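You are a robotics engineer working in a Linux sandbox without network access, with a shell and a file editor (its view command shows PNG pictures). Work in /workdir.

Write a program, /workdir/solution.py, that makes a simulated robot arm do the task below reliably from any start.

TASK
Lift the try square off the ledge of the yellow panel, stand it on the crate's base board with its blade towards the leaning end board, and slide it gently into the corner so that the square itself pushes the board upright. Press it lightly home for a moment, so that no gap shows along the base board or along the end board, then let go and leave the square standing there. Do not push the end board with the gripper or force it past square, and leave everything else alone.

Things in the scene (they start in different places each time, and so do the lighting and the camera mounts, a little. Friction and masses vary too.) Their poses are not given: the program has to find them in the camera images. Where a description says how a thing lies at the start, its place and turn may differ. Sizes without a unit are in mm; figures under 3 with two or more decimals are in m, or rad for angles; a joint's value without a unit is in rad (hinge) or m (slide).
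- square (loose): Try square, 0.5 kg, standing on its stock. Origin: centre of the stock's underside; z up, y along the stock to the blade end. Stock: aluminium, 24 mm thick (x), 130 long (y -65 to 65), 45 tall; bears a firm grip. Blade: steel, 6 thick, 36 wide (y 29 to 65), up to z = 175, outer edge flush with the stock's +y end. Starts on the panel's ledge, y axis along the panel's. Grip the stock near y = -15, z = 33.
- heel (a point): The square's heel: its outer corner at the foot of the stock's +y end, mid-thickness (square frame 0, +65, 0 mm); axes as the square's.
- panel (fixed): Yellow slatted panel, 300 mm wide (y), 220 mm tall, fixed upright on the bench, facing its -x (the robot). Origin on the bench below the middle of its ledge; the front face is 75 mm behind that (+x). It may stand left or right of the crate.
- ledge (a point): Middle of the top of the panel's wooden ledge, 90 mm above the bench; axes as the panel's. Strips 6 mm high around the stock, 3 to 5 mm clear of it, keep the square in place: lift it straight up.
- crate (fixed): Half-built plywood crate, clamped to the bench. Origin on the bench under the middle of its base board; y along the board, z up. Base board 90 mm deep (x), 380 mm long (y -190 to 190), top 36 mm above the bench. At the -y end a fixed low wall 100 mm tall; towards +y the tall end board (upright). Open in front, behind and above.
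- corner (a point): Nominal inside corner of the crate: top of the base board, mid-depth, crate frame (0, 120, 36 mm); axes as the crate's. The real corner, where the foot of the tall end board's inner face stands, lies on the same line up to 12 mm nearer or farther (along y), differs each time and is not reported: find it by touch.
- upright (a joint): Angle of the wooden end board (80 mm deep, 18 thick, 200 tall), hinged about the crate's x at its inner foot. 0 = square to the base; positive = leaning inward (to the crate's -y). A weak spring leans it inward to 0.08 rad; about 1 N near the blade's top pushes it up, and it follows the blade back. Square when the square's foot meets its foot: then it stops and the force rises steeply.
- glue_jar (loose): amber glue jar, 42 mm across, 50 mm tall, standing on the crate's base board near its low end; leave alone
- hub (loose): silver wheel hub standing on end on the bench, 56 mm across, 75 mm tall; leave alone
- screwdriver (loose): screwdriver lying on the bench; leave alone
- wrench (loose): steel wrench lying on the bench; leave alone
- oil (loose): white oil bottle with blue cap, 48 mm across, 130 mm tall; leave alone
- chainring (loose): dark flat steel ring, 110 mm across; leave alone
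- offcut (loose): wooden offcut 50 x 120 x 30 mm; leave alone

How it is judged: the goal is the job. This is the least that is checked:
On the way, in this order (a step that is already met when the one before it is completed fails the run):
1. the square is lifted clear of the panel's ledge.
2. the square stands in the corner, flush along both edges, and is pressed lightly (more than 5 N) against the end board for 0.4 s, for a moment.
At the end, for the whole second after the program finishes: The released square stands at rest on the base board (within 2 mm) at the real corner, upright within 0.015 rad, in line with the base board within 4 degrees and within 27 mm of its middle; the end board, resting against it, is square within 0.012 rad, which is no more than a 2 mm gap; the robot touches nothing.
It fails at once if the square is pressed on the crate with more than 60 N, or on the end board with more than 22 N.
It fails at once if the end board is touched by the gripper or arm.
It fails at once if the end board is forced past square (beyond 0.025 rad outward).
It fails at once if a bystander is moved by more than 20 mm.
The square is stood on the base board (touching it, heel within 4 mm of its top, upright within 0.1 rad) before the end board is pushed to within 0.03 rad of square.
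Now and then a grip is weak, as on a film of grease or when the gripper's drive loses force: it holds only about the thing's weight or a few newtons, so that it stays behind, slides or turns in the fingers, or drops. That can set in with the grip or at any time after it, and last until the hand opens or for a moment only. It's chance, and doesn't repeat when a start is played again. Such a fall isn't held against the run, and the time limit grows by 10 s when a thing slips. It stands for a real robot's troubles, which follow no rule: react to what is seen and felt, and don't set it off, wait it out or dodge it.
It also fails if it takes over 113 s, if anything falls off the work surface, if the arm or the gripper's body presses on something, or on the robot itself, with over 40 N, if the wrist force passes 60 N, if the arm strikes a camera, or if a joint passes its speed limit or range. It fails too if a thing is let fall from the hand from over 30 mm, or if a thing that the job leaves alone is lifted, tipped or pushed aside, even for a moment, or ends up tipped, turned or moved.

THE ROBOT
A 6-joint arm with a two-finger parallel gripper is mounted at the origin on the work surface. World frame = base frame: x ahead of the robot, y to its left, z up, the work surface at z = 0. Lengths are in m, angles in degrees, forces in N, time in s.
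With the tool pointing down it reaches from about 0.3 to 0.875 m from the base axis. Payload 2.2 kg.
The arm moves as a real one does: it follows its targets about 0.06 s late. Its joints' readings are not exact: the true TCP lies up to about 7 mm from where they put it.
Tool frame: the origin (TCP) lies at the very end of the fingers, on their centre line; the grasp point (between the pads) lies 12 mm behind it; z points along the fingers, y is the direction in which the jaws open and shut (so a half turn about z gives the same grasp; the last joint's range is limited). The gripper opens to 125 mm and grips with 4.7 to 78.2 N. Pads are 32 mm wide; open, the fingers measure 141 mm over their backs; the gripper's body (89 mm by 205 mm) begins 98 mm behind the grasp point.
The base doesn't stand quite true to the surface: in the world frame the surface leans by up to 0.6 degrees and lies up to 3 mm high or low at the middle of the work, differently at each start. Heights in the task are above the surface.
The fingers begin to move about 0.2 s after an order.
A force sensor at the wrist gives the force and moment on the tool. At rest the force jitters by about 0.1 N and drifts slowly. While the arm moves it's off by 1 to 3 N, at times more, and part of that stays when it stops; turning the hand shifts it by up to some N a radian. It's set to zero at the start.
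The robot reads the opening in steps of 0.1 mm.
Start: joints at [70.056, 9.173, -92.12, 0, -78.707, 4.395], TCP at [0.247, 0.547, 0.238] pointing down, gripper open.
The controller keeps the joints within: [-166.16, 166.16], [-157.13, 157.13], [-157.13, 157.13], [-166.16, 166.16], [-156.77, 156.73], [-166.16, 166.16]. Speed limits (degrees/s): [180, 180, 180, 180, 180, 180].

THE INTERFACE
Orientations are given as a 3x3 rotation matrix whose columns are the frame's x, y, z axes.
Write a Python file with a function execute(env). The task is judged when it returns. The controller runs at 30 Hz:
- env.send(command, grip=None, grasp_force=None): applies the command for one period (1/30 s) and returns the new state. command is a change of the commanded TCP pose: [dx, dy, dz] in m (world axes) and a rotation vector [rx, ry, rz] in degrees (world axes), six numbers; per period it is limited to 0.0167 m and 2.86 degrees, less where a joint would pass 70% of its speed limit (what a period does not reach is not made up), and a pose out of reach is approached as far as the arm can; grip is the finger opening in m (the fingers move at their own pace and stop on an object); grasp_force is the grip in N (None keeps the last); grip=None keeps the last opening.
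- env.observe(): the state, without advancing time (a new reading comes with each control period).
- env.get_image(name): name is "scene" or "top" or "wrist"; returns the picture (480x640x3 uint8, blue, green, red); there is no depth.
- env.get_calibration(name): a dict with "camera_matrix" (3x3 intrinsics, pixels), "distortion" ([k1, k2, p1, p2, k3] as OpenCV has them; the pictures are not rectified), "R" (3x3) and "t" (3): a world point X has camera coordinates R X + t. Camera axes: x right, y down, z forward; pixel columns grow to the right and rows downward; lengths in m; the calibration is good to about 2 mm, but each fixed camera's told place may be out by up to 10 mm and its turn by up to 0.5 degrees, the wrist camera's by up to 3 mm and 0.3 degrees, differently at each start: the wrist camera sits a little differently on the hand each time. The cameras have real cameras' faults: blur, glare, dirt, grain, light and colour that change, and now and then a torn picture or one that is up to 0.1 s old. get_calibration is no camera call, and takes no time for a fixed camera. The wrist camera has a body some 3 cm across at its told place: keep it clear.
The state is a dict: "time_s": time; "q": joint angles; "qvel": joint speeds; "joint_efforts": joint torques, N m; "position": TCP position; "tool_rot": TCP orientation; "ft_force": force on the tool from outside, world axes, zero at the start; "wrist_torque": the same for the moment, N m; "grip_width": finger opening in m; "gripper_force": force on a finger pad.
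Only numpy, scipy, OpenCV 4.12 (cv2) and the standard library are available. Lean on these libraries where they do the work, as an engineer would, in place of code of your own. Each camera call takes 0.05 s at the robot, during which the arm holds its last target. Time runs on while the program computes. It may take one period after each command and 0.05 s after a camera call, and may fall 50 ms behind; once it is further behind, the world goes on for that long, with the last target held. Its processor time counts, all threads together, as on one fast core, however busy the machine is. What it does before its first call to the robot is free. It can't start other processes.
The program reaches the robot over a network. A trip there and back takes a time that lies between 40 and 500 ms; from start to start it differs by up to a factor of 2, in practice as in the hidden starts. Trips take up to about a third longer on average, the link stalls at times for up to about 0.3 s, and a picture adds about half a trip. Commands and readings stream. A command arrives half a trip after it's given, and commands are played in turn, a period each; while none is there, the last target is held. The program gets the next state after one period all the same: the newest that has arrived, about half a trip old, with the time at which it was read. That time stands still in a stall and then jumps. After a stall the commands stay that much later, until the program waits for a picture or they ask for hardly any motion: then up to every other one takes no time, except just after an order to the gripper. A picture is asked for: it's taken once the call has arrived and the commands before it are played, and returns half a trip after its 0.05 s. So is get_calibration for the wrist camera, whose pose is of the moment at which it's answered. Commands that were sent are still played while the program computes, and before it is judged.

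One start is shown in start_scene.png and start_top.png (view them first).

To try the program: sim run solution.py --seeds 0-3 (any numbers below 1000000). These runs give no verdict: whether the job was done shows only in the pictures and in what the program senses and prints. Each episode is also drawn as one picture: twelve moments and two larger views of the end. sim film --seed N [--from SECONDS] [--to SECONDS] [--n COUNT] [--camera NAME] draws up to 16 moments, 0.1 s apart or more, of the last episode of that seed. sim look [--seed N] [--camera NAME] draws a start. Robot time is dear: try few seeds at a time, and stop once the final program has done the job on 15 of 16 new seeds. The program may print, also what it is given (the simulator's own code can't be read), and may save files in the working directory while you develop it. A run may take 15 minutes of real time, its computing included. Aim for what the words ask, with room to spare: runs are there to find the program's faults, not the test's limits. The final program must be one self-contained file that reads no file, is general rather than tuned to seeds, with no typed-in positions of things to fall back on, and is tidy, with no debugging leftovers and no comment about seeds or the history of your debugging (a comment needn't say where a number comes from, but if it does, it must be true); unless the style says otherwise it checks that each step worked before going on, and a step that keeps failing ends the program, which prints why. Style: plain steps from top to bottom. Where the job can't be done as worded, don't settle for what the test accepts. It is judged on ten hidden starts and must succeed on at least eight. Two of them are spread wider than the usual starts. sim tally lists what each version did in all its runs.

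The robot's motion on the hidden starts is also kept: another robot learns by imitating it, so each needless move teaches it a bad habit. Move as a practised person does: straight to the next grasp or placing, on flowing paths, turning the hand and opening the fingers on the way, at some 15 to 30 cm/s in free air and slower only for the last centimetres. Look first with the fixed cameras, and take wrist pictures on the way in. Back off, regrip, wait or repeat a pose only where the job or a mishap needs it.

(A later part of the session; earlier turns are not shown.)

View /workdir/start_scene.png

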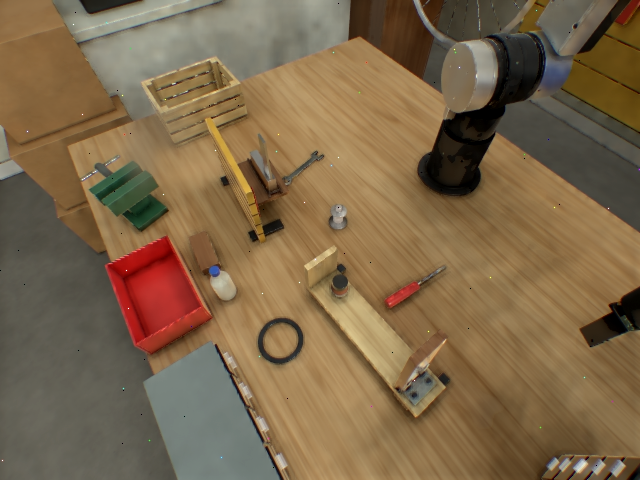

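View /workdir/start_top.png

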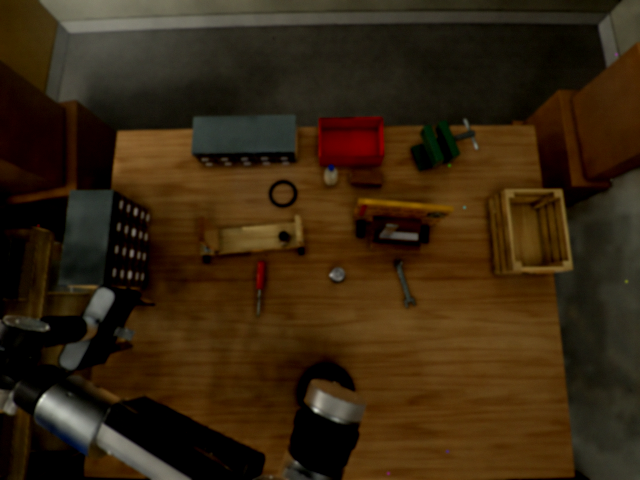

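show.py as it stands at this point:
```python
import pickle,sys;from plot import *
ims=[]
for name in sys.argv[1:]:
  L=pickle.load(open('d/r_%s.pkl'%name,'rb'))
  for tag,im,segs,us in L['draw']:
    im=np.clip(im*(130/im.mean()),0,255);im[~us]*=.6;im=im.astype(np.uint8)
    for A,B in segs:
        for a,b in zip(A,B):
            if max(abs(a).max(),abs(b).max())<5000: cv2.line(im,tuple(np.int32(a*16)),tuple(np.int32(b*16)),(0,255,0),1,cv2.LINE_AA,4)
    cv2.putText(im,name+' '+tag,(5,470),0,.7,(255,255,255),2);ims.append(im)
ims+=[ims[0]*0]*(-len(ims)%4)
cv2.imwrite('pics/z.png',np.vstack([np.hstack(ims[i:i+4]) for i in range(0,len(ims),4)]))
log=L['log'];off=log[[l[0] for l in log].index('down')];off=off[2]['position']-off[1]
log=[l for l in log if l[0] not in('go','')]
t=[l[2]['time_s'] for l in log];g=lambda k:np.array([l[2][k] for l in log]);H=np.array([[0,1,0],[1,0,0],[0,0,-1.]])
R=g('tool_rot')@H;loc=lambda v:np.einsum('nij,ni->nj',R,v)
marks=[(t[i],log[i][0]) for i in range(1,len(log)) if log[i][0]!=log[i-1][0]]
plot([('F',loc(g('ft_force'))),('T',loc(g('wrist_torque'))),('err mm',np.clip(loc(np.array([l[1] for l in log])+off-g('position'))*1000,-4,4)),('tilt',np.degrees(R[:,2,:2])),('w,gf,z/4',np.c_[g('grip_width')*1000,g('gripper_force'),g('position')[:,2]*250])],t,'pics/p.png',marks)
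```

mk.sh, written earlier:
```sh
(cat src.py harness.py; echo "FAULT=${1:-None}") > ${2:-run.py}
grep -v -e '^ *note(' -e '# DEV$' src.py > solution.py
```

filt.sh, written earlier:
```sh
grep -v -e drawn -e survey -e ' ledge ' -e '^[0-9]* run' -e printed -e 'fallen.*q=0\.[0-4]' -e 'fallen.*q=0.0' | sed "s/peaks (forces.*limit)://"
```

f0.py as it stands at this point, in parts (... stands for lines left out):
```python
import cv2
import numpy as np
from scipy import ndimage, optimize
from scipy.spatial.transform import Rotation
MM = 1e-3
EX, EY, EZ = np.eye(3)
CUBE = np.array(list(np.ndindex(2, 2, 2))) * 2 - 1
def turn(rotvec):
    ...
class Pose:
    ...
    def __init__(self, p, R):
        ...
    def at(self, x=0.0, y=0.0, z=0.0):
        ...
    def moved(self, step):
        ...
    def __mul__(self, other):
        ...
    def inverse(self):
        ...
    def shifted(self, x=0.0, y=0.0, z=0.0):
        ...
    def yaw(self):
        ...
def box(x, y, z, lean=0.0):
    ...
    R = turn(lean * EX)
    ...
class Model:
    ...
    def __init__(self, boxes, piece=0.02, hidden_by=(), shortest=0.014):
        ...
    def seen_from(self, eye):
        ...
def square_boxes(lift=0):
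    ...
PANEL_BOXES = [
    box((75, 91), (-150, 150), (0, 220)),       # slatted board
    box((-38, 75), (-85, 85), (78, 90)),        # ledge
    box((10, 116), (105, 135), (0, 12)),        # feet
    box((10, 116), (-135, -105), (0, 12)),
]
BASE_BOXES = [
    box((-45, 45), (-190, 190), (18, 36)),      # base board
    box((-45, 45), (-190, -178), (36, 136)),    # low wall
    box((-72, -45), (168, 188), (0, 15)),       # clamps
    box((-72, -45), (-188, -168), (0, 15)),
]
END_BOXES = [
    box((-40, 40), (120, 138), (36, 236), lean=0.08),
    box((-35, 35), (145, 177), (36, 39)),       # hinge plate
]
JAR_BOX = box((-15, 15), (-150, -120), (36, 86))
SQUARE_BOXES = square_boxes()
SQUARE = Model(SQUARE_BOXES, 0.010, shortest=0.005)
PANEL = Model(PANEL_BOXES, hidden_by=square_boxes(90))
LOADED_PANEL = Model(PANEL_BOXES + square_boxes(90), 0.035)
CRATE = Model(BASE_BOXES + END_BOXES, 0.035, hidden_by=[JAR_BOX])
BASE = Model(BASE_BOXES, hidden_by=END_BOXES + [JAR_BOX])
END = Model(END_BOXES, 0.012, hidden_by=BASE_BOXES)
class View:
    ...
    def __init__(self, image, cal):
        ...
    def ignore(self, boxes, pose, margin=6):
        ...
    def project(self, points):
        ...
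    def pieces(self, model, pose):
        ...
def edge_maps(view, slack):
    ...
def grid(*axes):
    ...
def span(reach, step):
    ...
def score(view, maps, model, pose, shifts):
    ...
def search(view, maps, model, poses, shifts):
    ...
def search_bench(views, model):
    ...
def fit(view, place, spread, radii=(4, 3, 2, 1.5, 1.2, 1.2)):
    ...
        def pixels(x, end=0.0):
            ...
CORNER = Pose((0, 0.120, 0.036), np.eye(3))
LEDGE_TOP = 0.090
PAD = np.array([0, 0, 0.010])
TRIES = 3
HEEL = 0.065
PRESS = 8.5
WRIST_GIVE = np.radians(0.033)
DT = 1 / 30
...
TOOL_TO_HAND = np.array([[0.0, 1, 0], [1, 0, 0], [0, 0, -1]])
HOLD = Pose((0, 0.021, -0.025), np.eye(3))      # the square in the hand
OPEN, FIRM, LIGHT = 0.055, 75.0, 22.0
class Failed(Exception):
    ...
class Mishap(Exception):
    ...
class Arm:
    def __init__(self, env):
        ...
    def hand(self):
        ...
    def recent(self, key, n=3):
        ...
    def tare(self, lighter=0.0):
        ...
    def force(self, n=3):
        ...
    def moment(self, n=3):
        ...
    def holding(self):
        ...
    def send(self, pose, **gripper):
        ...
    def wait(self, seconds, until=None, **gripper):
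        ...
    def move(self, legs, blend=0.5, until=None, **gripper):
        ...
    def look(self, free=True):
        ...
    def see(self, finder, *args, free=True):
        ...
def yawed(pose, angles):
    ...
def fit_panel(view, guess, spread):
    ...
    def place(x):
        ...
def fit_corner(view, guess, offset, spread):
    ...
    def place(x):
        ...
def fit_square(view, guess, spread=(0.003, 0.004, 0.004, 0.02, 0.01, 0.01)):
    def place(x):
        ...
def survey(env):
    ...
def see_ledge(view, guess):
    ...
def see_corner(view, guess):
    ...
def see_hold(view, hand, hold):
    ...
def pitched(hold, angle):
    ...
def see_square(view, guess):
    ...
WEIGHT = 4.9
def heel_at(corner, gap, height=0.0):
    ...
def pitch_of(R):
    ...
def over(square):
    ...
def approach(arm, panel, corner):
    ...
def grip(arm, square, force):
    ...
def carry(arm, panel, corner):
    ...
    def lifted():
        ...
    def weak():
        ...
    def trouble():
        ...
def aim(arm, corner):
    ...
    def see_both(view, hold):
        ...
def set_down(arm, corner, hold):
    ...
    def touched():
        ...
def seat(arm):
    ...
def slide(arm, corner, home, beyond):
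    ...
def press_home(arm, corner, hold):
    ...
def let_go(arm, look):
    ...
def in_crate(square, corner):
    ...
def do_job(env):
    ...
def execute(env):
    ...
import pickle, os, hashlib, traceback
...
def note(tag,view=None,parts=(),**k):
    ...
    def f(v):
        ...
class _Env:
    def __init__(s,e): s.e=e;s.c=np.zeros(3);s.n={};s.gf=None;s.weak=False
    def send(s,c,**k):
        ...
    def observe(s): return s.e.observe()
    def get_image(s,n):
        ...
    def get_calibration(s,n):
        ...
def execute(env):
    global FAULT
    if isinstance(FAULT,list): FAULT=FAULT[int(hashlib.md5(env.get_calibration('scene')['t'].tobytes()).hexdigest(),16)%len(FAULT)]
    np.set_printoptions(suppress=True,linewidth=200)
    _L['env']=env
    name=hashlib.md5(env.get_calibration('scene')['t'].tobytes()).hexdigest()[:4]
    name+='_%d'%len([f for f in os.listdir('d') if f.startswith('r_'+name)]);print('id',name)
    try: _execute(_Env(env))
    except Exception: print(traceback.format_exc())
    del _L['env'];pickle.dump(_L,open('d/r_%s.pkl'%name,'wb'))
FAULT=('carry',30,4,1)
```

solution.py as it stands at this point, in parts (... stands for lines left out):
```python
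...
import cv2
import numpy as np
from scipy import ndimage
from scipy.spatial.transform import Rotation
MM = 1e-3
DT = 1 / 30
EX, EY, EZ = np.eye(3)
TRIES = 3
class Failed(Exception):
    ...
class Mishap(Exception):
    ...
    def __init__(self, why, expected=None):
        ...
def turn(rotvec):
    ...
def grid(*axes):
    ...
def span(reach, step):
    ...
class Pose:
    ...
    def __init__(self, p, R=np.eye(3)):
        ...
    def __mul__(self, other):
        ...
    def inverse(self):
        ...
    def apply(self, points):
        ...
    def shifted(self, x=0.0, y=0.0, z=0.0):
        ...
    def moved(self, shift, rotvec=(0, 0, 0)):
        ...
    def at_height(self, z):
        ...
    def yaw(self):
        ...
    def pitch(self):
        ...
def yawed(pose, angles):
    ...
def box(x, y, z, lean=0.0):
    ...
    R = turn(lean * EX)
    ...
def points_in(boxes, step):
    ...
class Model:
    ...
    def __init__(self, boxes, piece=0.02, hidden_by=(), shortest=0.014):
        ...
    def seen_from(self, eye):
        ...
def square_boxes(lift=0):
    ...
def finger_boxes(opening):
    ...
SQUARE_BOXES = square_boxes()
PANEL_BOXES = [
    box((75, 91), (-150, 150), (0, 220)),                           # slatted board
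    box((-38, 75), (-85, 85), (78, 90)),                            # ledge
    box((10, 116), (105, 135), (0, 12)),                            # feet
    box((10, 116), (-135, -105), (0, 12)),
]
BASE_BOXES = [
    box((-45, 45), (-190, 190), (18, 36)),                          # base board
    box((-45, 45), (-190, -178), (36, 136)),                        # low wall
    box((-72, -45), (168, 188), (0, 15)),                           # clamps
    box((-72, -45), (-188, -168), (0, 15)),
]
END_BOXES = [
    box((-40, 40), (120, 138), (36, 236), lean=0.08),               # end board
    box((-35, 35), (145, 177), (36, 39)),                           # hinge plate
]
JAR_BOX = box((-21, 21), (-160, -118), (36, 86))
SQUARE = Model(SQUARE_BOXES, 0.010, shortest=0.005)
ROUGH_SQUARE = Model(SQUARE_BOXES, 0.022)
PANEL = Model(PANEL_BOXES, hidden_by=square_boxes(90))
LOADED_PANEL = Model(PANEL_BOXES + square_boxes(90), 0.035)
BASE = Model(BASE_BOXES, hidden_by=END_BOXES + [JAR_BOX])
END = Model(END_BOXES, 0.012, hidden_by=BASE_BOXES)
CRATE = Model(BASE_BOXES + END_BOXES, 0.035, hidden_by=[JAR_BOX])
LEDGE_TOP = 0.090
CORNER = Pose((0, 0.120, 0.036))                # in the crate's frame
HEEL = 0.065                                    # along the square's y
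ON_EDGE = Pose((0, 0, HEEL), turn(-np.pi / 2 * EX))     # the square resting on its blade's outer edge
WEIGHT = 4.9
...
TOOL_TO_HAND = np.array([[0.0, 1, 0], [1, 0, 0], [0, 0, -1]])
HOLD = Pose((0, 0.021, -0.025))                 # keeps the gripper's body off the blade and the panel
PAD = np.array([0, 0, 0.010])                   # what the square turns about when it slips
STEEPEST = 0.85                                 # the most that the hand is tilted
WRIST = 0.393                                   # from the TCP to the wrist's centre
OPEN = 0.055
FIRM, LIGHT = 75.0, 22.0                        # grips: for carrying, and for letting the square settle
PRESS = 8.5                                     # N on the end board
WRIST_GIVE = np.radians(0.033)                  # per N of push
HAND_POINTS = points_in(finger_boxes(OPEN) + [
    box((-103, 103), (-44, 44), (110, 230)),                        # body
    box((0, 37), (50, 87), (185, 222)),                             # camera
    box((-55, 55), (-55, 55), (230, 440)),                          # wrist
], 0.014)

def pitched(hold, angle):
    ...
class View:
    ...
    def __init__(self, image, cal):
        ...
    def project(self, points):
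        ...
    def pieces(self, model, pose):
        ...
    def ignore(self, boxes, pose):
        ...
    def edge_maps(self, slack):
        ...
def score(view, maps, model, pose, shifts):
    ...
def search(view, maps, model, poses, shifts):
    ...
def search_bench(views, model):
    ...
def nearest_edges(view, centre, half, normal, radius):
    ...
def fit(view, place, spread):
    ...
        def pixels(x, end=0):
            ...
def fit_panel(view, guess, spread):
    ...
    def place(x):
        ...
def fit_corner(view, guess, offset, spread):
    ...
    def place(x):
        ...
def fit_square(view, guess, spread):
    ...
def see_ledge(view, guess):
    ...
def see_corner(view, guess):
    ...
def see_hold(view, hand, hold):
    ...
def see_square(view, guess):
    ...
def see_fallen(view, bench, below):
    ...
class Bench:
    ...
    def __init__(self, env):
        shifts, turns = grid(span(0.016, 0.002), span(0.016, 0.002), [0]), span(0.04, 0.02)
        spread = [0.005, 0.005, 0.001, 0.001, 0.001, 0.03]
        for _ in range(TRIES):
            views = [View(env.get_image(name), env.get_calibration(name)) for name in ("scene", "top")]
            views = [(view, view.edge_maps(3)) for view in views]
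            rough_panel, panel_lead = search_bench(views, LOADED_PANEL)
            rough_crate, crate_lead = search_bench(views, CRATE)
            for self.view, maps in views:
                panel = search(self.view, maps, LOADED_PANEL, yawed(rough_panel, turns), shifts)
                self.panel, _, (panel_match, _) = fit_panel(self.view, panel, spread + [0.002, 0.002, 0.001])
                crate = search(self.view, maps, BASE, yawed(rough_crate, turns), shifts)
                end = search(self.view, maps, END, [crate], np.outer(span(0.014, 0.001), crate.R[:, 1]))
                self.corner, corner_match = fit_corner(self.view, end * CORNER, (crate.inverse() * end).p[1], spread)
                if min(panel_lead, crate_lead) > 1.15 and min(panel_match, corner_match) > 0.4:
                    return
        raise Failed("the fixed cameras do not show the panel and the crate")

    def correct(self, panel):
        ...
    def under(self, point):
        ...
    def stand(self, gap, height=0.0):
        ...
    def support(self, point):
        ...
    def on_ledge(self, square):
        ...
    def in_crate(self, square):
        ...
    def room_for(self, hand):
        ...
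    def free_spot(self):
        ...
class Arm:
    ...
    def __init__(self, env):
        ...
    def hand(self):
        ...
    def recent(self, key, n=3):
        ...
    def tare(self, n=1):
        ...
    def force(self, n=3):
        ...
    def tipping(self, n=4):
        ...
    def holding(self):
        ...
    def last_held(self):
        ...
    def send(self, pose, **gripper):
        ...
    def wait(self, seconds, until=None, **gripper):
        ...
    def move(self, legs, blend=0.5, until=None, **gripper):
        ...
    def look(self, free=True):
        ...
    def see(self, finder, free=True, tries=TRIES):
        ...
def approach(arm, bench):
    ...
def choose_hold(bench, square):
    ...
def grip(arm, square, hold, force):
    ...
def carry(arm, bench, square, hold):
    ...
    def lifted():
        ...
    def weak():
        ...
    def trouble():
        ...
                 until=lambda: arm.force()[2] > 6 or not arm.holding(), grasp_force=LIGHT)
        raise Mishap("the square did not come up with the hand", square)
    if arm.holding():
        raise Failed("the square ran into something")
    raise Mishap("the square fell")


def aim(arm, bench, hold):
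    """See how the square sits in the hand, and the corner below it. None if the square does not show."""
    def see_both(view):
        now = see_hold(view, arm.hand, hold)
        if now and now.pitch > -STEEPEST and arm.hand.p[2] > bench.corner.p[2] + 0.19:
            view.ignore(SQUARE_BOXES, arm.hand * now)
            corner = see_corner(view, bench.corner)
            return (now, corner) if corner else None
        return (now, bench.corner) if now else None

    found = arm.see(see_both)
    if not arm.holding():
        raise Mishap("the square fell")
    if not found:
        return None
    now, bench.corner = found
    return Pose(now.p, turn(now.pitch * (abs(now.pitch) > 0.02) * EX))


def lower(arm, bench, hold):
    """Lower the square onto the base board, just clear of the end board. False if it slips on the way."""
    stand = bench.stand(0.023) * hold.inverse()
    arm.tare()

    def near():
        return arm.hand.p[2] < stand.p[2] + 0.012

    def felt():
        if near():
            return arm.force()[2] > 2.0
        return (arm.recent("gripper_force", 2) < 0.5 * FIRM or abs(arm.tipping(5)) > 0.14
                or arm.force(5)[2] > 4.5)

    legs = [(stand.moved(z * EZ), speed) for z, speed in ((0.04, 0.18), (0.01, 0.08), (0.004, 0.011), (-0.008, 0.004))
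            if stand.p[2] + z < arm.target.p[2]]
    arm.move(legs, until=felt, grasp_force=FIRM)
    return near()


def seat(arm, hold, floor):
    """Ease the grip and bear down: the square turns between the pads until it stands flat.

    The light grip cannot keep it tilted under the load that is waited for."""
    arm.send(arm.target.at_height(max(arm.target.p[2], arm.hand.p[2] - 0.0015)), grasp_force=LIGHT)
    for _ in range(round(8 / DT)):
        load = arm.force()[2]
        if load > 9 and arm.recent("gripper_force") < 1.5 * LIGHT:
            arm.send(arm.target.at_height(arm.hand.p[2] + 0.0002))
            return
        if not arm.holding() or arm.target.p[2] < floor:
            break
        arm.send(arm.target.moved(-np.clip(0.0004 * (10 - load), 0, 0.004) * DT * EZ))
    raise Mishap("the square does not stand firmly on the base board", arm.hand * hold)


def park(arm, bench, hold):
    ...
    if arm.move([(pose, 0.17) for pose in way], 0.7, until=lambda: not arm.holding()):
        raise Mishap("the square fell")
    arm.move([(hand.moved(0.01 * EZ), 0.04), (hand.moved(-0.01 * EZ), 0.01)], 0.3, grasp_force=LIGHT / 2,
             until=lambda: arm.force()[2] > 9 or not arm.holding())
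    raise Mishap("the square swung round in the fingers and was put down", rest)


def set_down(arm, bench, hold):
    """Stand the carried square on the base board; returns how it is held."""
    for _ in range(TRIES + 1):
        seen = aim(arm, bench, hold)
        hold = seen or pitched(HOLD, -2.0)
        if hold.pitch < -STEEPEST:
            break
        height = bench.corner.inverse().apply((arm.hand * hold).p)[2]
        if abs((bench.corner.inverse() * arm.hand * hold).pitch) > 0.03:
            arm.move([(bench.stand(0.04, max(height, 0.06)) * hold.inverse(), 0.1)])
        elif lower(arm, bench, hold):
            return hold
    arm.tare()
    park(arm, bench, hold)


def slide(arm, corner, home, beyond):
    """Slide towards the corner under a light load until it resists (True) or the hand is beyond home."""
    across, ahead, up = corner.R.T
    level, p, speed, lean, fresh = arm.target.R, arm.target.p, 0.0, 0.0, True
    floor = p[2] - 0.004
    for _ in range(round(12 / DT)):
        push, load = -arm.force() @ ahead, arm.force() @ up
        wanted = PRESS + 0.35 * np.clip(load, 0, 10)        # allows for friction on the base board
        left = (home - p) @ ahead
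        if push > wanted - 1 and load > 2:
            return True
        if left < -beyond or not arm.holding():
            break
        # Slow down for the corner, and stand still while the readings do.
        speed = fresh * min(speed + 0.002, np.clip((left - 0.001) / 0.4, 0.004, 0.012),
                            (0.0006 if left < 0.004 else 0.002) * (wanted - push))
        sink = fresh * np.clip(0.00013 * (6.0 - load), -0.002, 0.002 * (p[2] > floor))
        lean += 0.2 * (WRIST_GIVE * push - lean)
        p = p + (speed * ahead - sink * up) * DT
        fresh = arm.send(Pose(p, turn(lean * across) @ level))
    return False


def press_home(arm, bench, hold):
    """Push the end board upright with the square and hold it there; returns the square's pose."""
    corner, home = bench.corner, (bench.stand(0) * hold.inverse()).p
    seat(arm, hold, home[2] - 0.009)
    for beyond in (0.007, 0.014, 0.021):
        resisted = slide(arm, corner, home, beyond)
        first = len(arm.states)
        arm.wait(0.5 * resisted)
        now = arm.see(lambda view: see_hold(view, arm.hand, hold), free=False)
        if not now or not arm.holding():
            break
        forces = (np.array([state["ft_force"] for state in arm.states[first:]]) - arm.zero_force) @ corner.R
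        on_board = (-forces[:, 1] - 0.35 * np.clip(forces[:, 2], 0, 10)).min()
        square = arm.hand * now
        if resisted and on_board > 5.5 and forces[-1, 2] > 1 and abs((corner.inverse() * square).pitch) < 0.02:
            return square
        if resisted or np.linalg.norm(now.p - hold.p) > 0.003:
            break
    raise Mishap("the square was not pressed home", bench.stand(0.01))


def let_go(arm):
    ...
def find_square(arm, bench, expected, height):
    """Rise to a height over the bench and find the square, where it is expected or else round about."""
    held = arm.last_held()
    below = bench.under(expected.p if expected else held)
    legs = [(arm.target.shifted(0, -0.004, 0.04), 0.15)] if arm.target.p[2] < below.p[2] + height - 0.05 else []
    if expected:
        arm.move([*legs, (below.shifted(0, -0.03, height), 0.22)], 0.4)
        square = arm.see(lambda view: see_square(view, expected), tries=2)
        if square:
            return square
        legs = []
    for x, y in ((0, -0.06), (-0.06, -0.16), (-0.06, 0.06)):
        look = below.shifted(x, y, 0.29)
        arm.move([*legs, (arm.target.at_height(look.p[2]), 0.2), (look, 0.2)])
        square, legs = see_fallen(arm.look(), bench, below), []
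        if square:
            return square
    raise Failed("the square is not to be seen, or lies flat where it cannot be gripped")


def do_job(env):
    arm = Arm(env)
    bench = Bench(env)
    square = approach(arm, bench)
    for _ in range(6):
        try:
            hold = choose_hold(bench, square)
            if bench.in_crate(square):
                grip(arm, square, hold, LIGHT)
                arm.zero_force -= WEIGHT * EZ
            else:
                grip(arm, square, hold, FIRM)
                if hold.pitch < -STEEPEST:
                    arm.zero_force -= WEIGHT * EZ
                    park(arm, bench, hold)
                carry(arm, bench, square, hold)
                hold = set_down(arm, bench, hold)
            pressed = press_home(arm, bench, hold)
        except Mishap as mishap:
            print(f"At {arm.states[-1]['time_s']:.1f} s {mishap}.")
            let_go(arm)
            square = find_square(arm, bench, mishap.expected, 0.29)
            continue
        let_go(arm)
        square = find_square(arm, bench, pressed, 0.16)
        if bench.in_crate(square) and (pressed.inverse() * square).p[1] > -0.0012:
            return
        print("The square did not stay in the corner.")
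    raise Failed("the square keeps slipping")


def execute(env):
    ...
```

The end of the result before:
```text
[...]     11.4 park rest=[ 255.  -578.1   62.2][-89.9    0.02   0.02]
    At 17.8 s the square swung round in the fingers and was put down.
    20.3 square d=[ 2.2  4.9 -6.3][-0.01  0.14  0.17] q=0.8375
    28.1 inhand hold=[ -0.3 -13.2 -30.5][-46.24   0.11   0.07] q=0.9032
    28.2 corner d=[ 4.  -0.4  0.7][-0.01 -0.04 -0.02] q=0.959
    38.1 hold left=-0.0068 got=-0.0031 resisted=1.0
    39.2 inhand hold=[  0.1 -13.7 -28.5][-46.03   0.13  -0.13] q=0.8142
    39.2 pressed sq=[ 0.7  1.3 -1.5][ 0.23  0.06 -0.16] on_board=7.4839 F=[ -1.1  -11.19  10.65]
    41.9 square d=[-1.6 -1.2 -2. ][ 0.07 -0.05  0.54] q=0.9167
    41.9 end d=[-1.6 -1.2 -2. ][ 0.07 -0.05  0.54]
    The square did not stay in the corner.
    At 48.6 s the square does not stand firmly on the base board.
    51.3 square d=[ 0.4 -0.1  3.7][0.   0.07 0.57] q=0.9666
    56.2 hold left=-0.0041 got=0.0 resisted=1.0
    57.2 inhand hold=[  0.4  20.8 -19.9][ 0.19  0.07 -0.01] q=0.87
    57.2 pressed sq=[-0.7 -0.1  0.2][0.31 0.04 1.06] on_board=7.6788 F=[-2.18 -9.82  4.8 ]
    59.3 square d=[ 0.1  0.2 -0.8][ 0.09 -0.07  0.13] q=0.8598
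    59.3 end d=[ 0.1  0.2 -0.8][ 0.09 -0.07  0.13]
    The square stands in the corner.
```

```bash
cd /workdir; python3 show.py b0d1_1; cp pics/p.png pics/p2.png; python3 show.py 5f30_1; ls -t pics | head -5; sim film --seed 17 --from 12 --to 48 --n 16 --camera scene
```

View /workdir/pics/p.png

View /workdir/pics/p2.png

View /workdir/pics/part_2_17.png

```text
p.png
z.png
p2.png
film_44_18.png
film_44_17.png
picture: /workdir/pics/part_2_17.png
```

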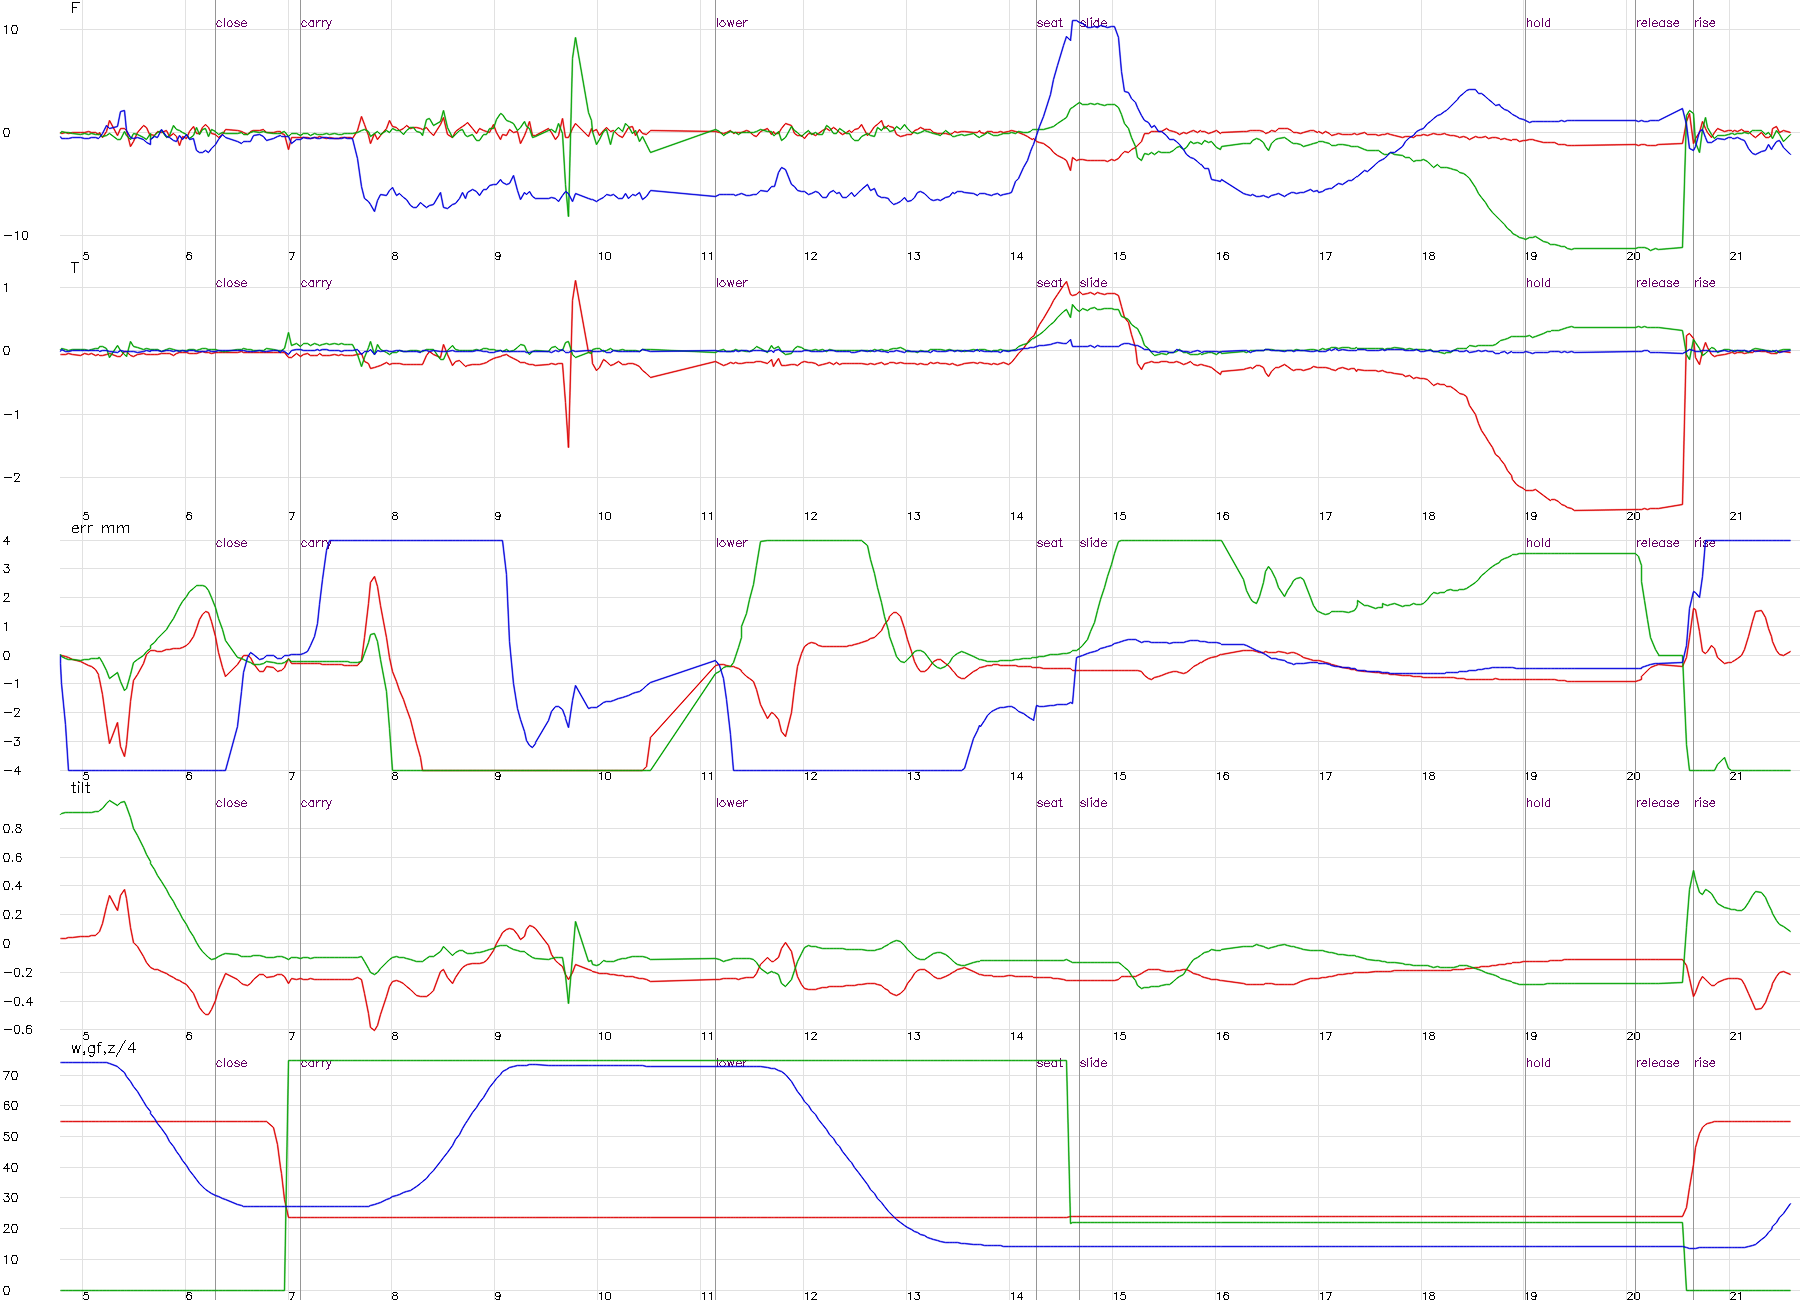

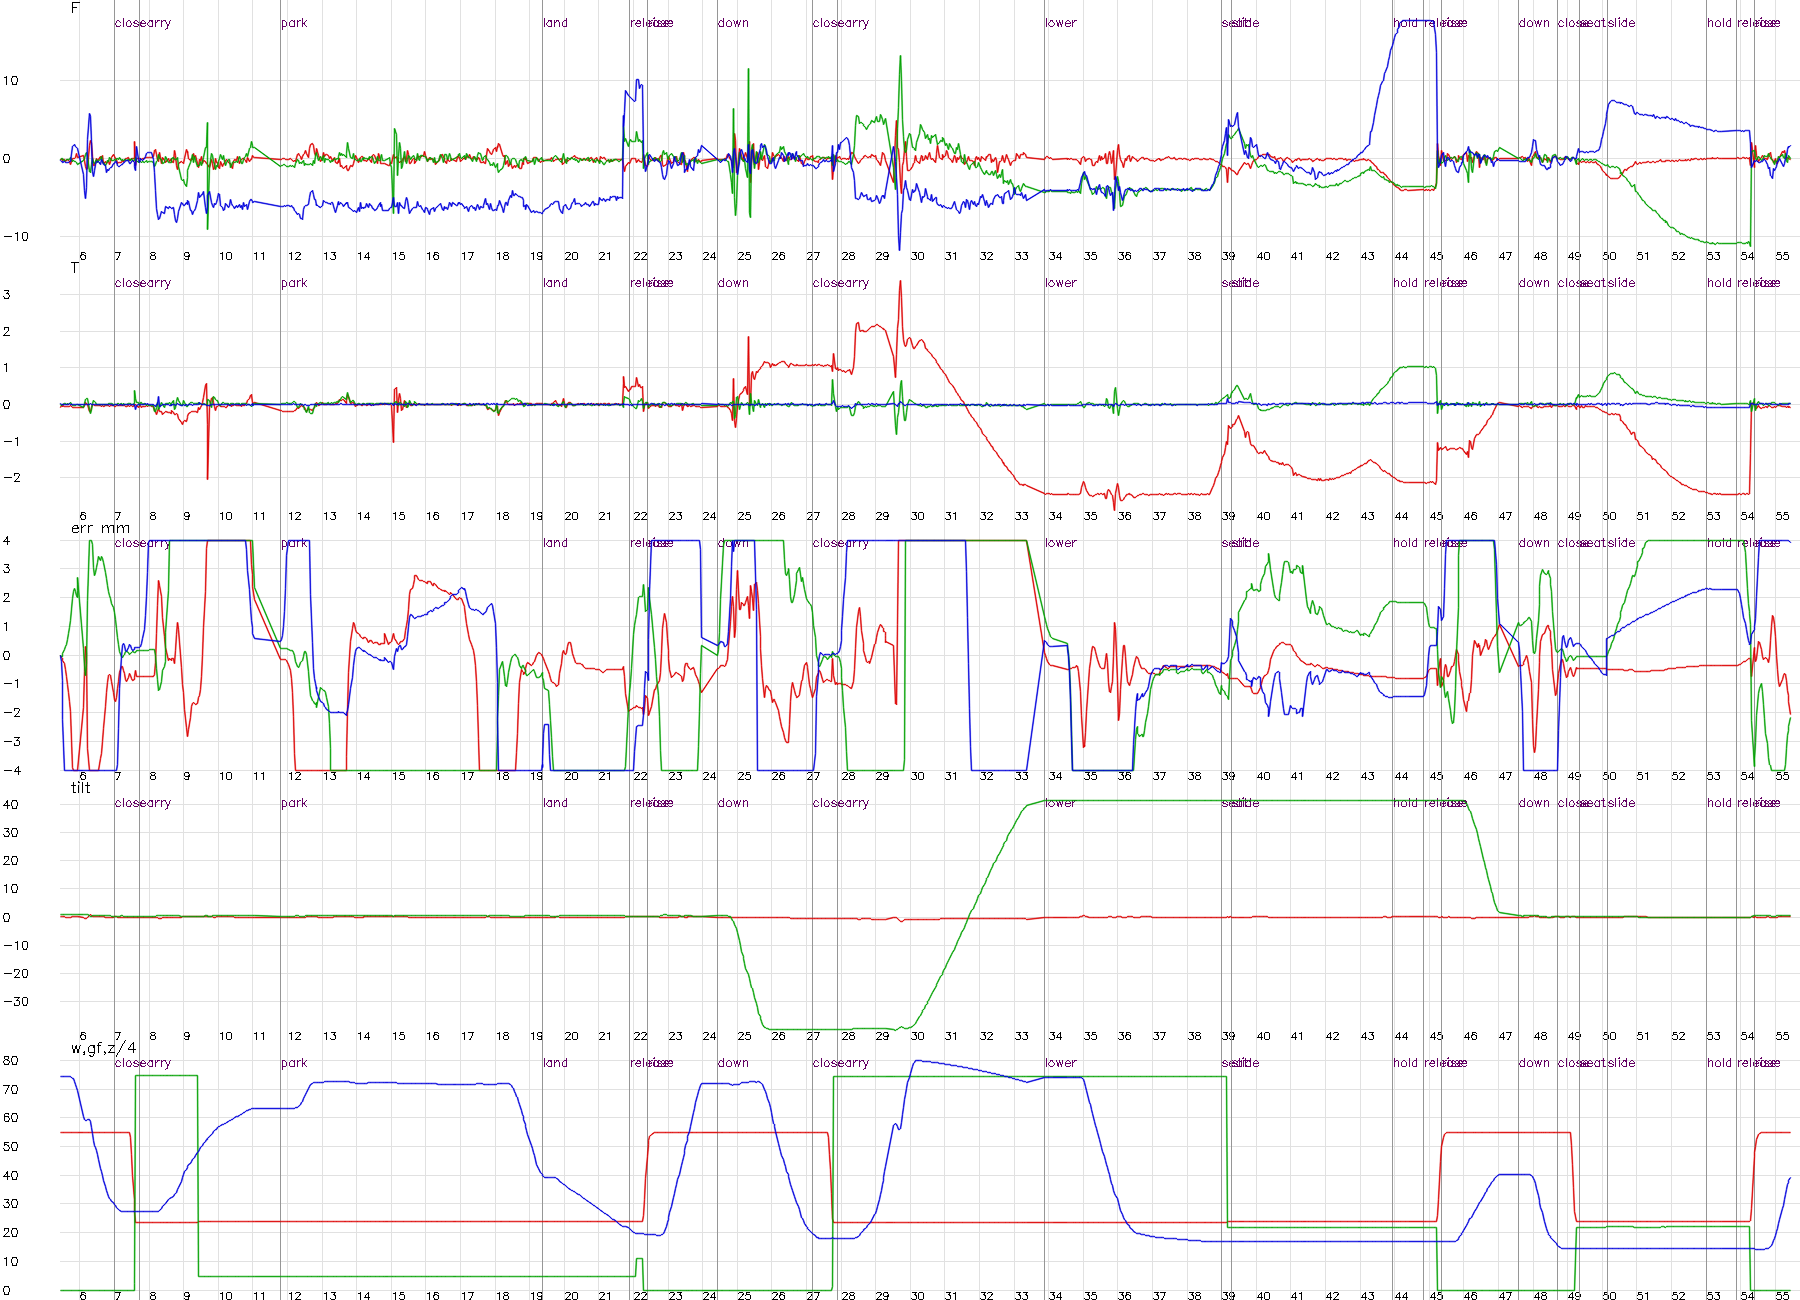

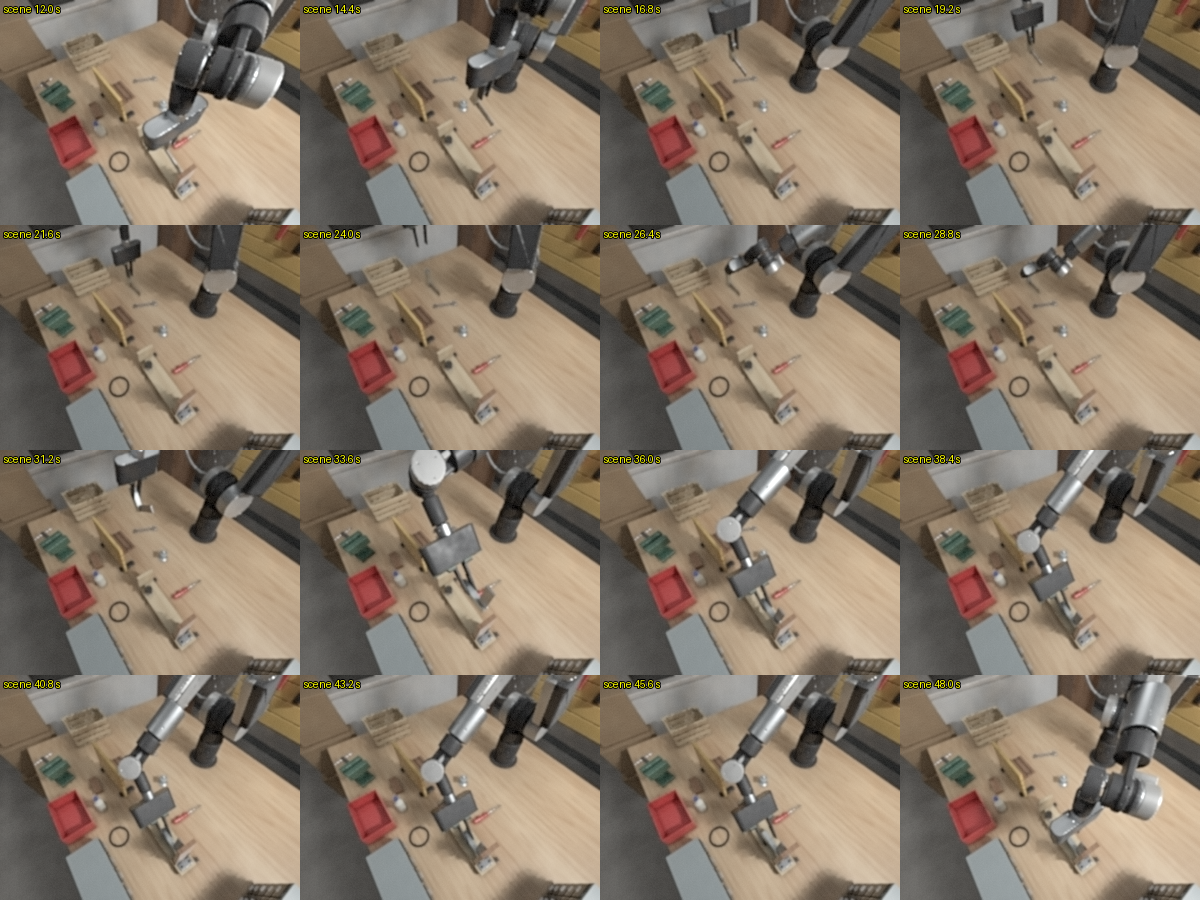

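```bash
cd /workdir; python3 - <<'E'
s=open('src.py').read()
def rep(a,b):
    global s
    assert s.count(a)==1,(s.count(a),a); s=s.replace(a,b)
def between(a,b,new):
    global s
    i=s.index(a);j=s.index(b,i);s=s[:i]+new+s[j:]
rep('''        spread = [0.005, 0.005, 0.001, 0.001, 0.001, 0.03]
''','''        spread = [0.005, 0.005, 0.001, 0.001, 0.001, 0.03]
        self.doubt = 0.012              # how far the corner may be out, along the base board
''')
between("def aim(","def seat(",'''def aim(arm, bench, hold):
    """See how the square sits in the hand and, from high enough, the corner below; returns the hold."""
    for _ in range(TRIES):
        view = arm.look()
        if not arm.holding():
            raise Mishap("the square fell")
        seen = see_hold(view, arm.hand, hold)
        if seen:
            hold = Pose(seen.p, turn(seen.pitch * (abs(seen.pitch) > 0.02) * EX))
            if hold.pitch < -STEEPEST or arm.hand.p[2] < bench.corner.p[2] + 0.19:
                return hold
        view.ignore(SQUARE_BOXES, arm.hand * (seen or hold))
        corner = see_corner(view, bench.corner)
        if corner:
            bench.corner, bench.doubt = corner, 0.002
        if seen and corner:
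            break
    # Where the pictures do not tell, the moment does: a square that hangs down no longer tips the hand.
    return hold if seen or arm.tipping(1) < -0.06 else pitched(HOLD, -2.0)


def lower(arm, bench, hold):
    """Lower the square onto the base board, just clear of the end board. False if it slips on the way."""
    stand = bench.stand(0.021 + bench.doubt) * hold.inverse()
    arm.zero_force = arm.recent("ft_force", 1)
    tipping, squeeze, first = arm.tipping(1), arm.recent("gripper_force", 1), len(arm.states)

    def near():
        return arm.hand.p[2] < stand.p[2] + 0.012

    def felt():
        if len(arm.states) < first + 4:
            return False
        if near():
            return arm.force()[2] > 2.0
        return (arm.recent("gripper_force", 2) < 0.5 * squeeze or abs(arm.tipping(5) - tipping) > 0.14
                or arm.force(5)[2] > 4.5)

    note('lower')
    stages = (0.04, 0.18), (0.01, 0.08), (0.004, 0.011), (-0.008, 0.004)
    arm.move([(stand.moved(z * EZ), speed) for z, speed in stages if z < 0 or stand.p[2] + z < arm.target.p[2]],
             until=felt)
    return near()


''')
rep("arm.send(arm.target.at_height(arm.hand.p[2] + 0.0002))","arm.send(arm.target.at_height(arm.hand.p[2] - 0.0001))")
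between("def set_down(","def press_home(",'''def set_down(arm, bench, hold):
    """Stand the carried square on the base board, tilting the hand if it has turned; returns the hold."""
    for _ in range(2 * TRIES):
        hold = aim(arm, bench, hold)
        square = bench.corner.inverse() * arm.hand * hold
        if hold.pitch < -STEEPEST:
            arm.tare()
            park(arm, bench, hold)
        elif abs(square.pitch) > 0.03:
            note('level')
            arm.move([(bench.stand(0.04, max(square.p[2], 0.06)) * hold.inverse(), 0.1)])
        elif lower(arm, bench, hold):
            return hold
    raise Failed("the square keeps turning in the fingers")


def slide(arm, bench, hold, beyond):
    """Slide towards the corner under a light load until it resists (True) or is beyond where it should."""
    across, ahead, up = bench.corner.R.T
    home = (bench.stand(0) * hold.inverse()).p
    creep = 0.004 - 0.002 * abs(hold.pitch)                 # the arm is stiffer with the hand tilted
    level, p, speed, lean, fresh = arm.target.R, arm.target.p, 0.0, 0.0, True
    floor = p[2] - 0.004
    for _ in range(round(15 / DT)):
        push, load = -arm.force() @ ahead, arm.force() @ up
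        wanted = PRESS + FRICTION * np.clip(load, 0, 10)
        left = (home - p) @ ahead
        if push > wanted - 1 and load > 2:
            return True
        if left < -beyond or not arm.holding():
            break
        # Slow down for the corner, never run up to it off the base board, and stand still while the readings do.
        close = left - bench.doubt
        speed = fresh * min(speed + 0.002, np.clip((close + 0.001) / 0.4, creep, 0.012),
                            (0.0006 if close < 0.002 else 0.002) * (wanted - push),
                            1.0 if close > 0.006 else 0.003 * max(load - 1, 0))
        sink = fresh * np.clip(0.00012 * (np.clip(load, 7, 10) - load), -0.001, 0.001 * (p[2] > floor))
        lean += 0.2 * (WRIST_GIVE * push - lean)
        p = p + (speed * ahead - sink * up) * DT
        fresh = arm.send(Pose(p, turn(lean * across) @ level))
    return False


''')
rep('''    corner, home = bench.corner, (bench.stand(0) * hold.inverse()).p
    seat(arm, hold, home[2] - 0.009)
''','''    corner = bench.corner
    home = (bench.stand(0) * hold.inverse()).p  # DEV
    seat(arm, hold, min((bench.stand(0) * hold.inverse()).p[2] - 0.009, arm.hand.p[2] - 0.006))
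''')
rep("slide(arm, corner, home, beyond)\n","slide(arm, bench, hold, beyond)\n")
rep('''free=False)
        if not now or not arm.holding():
            break
''','''free=False, tries=2) or hold
''')
rep("-forces[:, 1] - 0.35 *","-forces[:, 1] - FRICTION *")
rep("if resisted or np.linalg.norm(now.p - hold.p) > 0.003:","if resisted or now is hold or np.linalg.norm(now.p - hold.p) > 0.003:")
rep("WRIST_GIVE =","FRICTION = 0.35                                 # allowed for on the base board\nWRIST_GIVE =")
rep("(below.shifted(0, -0.03, height), 0.22)","(below.moved(0, (expected.yaw - below.yaw) * EZ).shifted(0, -0.03, height), 0.22)")
rep('''        if bench.in_crate(square) and (pressed.inverse() * square).p[1] > -0.0012:''','''        leeway = 0.0015 + 0.007 * abs(hold.pitch)           # a tilted hand saw it from elsewhere
        if bench.in_crate(square) and (pressed.inverse() * square).p[1] > -leeway:''')
open('src.py','w').write(s)
E
i=0; for f in "('slide',10,999,0)" "('carry',50,3,0)" "('lower',12,999,0)" "('carry',30,4,1)" ; do sh mk.sh "$f" f$i.py; sim run f$i.py --seeds $(echo 26 27 28 20 | cut -d' ' -f$((i+1))) | sh filt.sh; i=$((i+1)); done
```

```text
seed 26: ran (37.08 s, 1.58 s of it while the program computed)
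   {'wrist_N': 13.35, 'joint_speed': 0.27}
    id c7db_0
    11.9 inhand hold=[ -0.7  21.2 -22.3][ 0.04  0.11 -0.08] q=0.8177
    11.9 corner d=[-3.   7.7  1.1][-0.07  0.04 -0.08] q=1.0
    INJECT ('slide', 10, 999, 0)
    20.5 hold left=-0.0071 got=-0.0055 resisted=0.0
    21.0 inhand hold=[  0.4  21.5 -22.5][ 1.62 -0.14  0.03] q=0.1632
    21.1 inhand hold=[ -1.3 -42.6   1.7][-131.78    0.03    0.  ] q=0.2746
    21.6 inhand hold=[ -1.1  20.8 -23.9][ 1.4   0.1  -0.05] q=0.1996
    21.8 inhand hold=[ -1.2  19.4 -24.1][ 0.81  0.06 -0.04] q=0.1939
    21.8 pressed sq=[0.4 7.  0.1][ 0.02  0.02 -0.03] on_board=-0.8649 F=[ 0.16 -1.25  6.04]
    At 21.6 s the square was not pressed home.
    24.4 square d=[-1.3 -8.2 -2.8][-0.09  0.06 -0.15] q=1.0
    32.6 hold left=-0.005 got=0.0011 resisted=1.0
    33.5 inhand hold=[ -0.5  21.4 -21.1][ 0.15  0.15 -0.21] q=0.9955
    33.5 pressed sq=[-1.  -0.8  0.5][-0.16  0.23 -0.31] on_board=7.4067 F=[  1.07 -11.4   12.1 ]
    35.7 square d=[-0.7  0.1 -2.7][ 0.02 -0.12 -0.03] q=0.8494
    35.7 end d=[-0.7  0.1 -2.7][ 0.02 -0.12 -0.03]
    The square stands in the corner.
seed 27: ran (28.55 s, 1.73 s of it while the program computed)
   {'wrist_N': 11.94, 'joint_speed': 0.27}
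    id bf1b_0
    INJECT ('carry', 50, 3, 0)
    11.7 inhand hold=[  1.1  16.2 -25.6][-4.36  0.13 -0.14] q=0.7526
    12.1 inhand hold=[  1.9  16.  -25.5][-4.48 -0.08  0.1 ] q=0.8461
    12.1 corner d=[-0.6 -0.1 -0.7][ 0.02 -0.02  0.2 ] q=0.8569
    13.4 inhand hold=[  0.9  16.  -24.7][-4.5   0.28 -0.07] q=0.8253
    13.4 corner d=[ 0.1  0.8 -0.3][ 0.04 -0.03 -0.  ] q=0.7589
    23.8 hold left=-0.0047 got=0.0001 resisted=1.0
    24.9 inhand hold=[  1.8  16.3 -25.6][-3.97 -0.07  0.06] q=0.9005
    24.9 pressed sq=[2.7 0.2 1.7][ 0.24 -0.35  0.15] on_board=7.6811 F=[ -0.55 -11.14   9.03]
    27.1 square d=[-0.  -0.1 -3.6][0.11 0.25 0.02] q=0.9669
    27.1 end d=[-0.  -0.1 -3.6][0.11 0.25 0.02]
    The square stands in the corner.
seed 28: ran (75.81 s, 3.22 s of it while the program computed)
   {'wrist_N': 27.89, 'joint_speed': 0.61}
    id 6e40_0
    12.6 inhand hold=[ -1.2  20.2 -22.2][ 0.1  -0.04 -0.03] q=0.8622
    12.6 corner d=[-5.7  1.   0.4][-0.04 -0.01 -0.09] q=1.0
    INJECT ('lower', 12, 999, 0)
    14.3 inhand hold=[ -0.5  16.7 -26.4][-1.71  0.09 -0.01] q=0.3516
    14.6 inhand hold=[ -1.5   5.9 -41.7][-17.05   0.13  -0.  ] q=0.7508
    16.1 inhand hold=[  0.4   3.3 -41.9][-17.58   0.08  -0.  ] q=0.3847
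    16.2 inhand hold=[ -2.1 -12.6 -50.4][-37.31   0.05  -0.14] q=0.9099
    17.7 inhand hold=[  0.3 -16.  -54.4][-39.32   0.18   0.01] q=0.3166
    17.9 inhand hold=[ -2.4 -37.9 -57.1][-60.46   0.07  -0.14] q=0.8147
    18.0 park rest=[240.  411.6  62.4][-89.69  -0.03  -0.03]
    At 27.4 s the square swung round in the fingers and was put down.
    30.3 square d=[-0.2  4.1 20.6][ 0.01 -0.05  0.49] q=1.0
    33.9 park rest=[240.  411.6  62.4][-89.69  -0.03  -0.03]
    At 42.0 s the square swung round in the fingers and was put down.
    44.9 square d=[-1.1  3.9 -0.1][ 0.01 -0.01  0.48] q=0.9755
    52.9 inhand hold=[ -0.7 -16.  -30.6][-47.27  -0.12  -0.02] q=0.7488
    53.1 inhand hold=[ -2.2 -16.4 -44.6][-46.75   0.03  -0.15] q=0.7316
    53.1 corner d=[3.3 5.1 0.3][ 0.   -0.02 -0.01] q=0.7433
    55.4 inhand hold=[ -0.8 -16.8 -33.4][-46.61  -0.05  -0.02] q=0.7136
    55.6 inhand hold=[ -1.2 -20.5 -53.3][-28.6   -0.04  -0.02] q=0.3708
    61.1 hold left=0.0016 got=0.0037 resisted=1.0
    62.1 inhand hold=[ -1.2 -17.9 -35.3][-45.33   0.05  -0.07] q=0.7335
    62.3 inhand hold=[ -2.7 -25.7 -53.5][-31.18   0.19  -0.06] q=0.3617
    62.3 pressed sq=[-1.6 -2.9 -0.7][1.38 0.18 0.13] on_board=10.5201 F=[ -4.3  -20.83  22.92]
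    At 62.1 s the square was not pressed home.
    65.2 square d=[-1.1  4.5 -3.7][-0.08  0.01  0.58] q=0.9658
    71.0 hold left=-0.0006 got=0.0031 resisted=1.0
    72.0 inhand hold=[ -1.2  17.1 -23.3][ 0.11  0.2  -0.11] q=0.8362
    72.0 pressed sq=[-2.5 -7.2 -1.1][-0.18  0.23  0.46] on_board=7.6574 F=[  2.16 -10.59   7.71]
    74.3 square d=[-0.6  0.2 -2.2][-0.   -0.12 -0.03] q=0.9945
    74.3 end d=[-0.6  0.2 -2.2][-0.   -0.12 -0.03]
    The square stands in the corner.
seed 20: ran (19.72 s, 3.51 s of it while the program computed)
   {'wrist_N': 7.76, 'joint_speed': 0.33}
    id 2fe7_1
    INJECT ('carry', 30, 4, 1)
    9.2 back lifted=0.1835 F=[0.18 0.64 0.75] M=0.0002 g=0.0
    At 9.2 s the square fell.
    Stopped: the square is not to be seen, or lies flat where it cannot be gripped.
```

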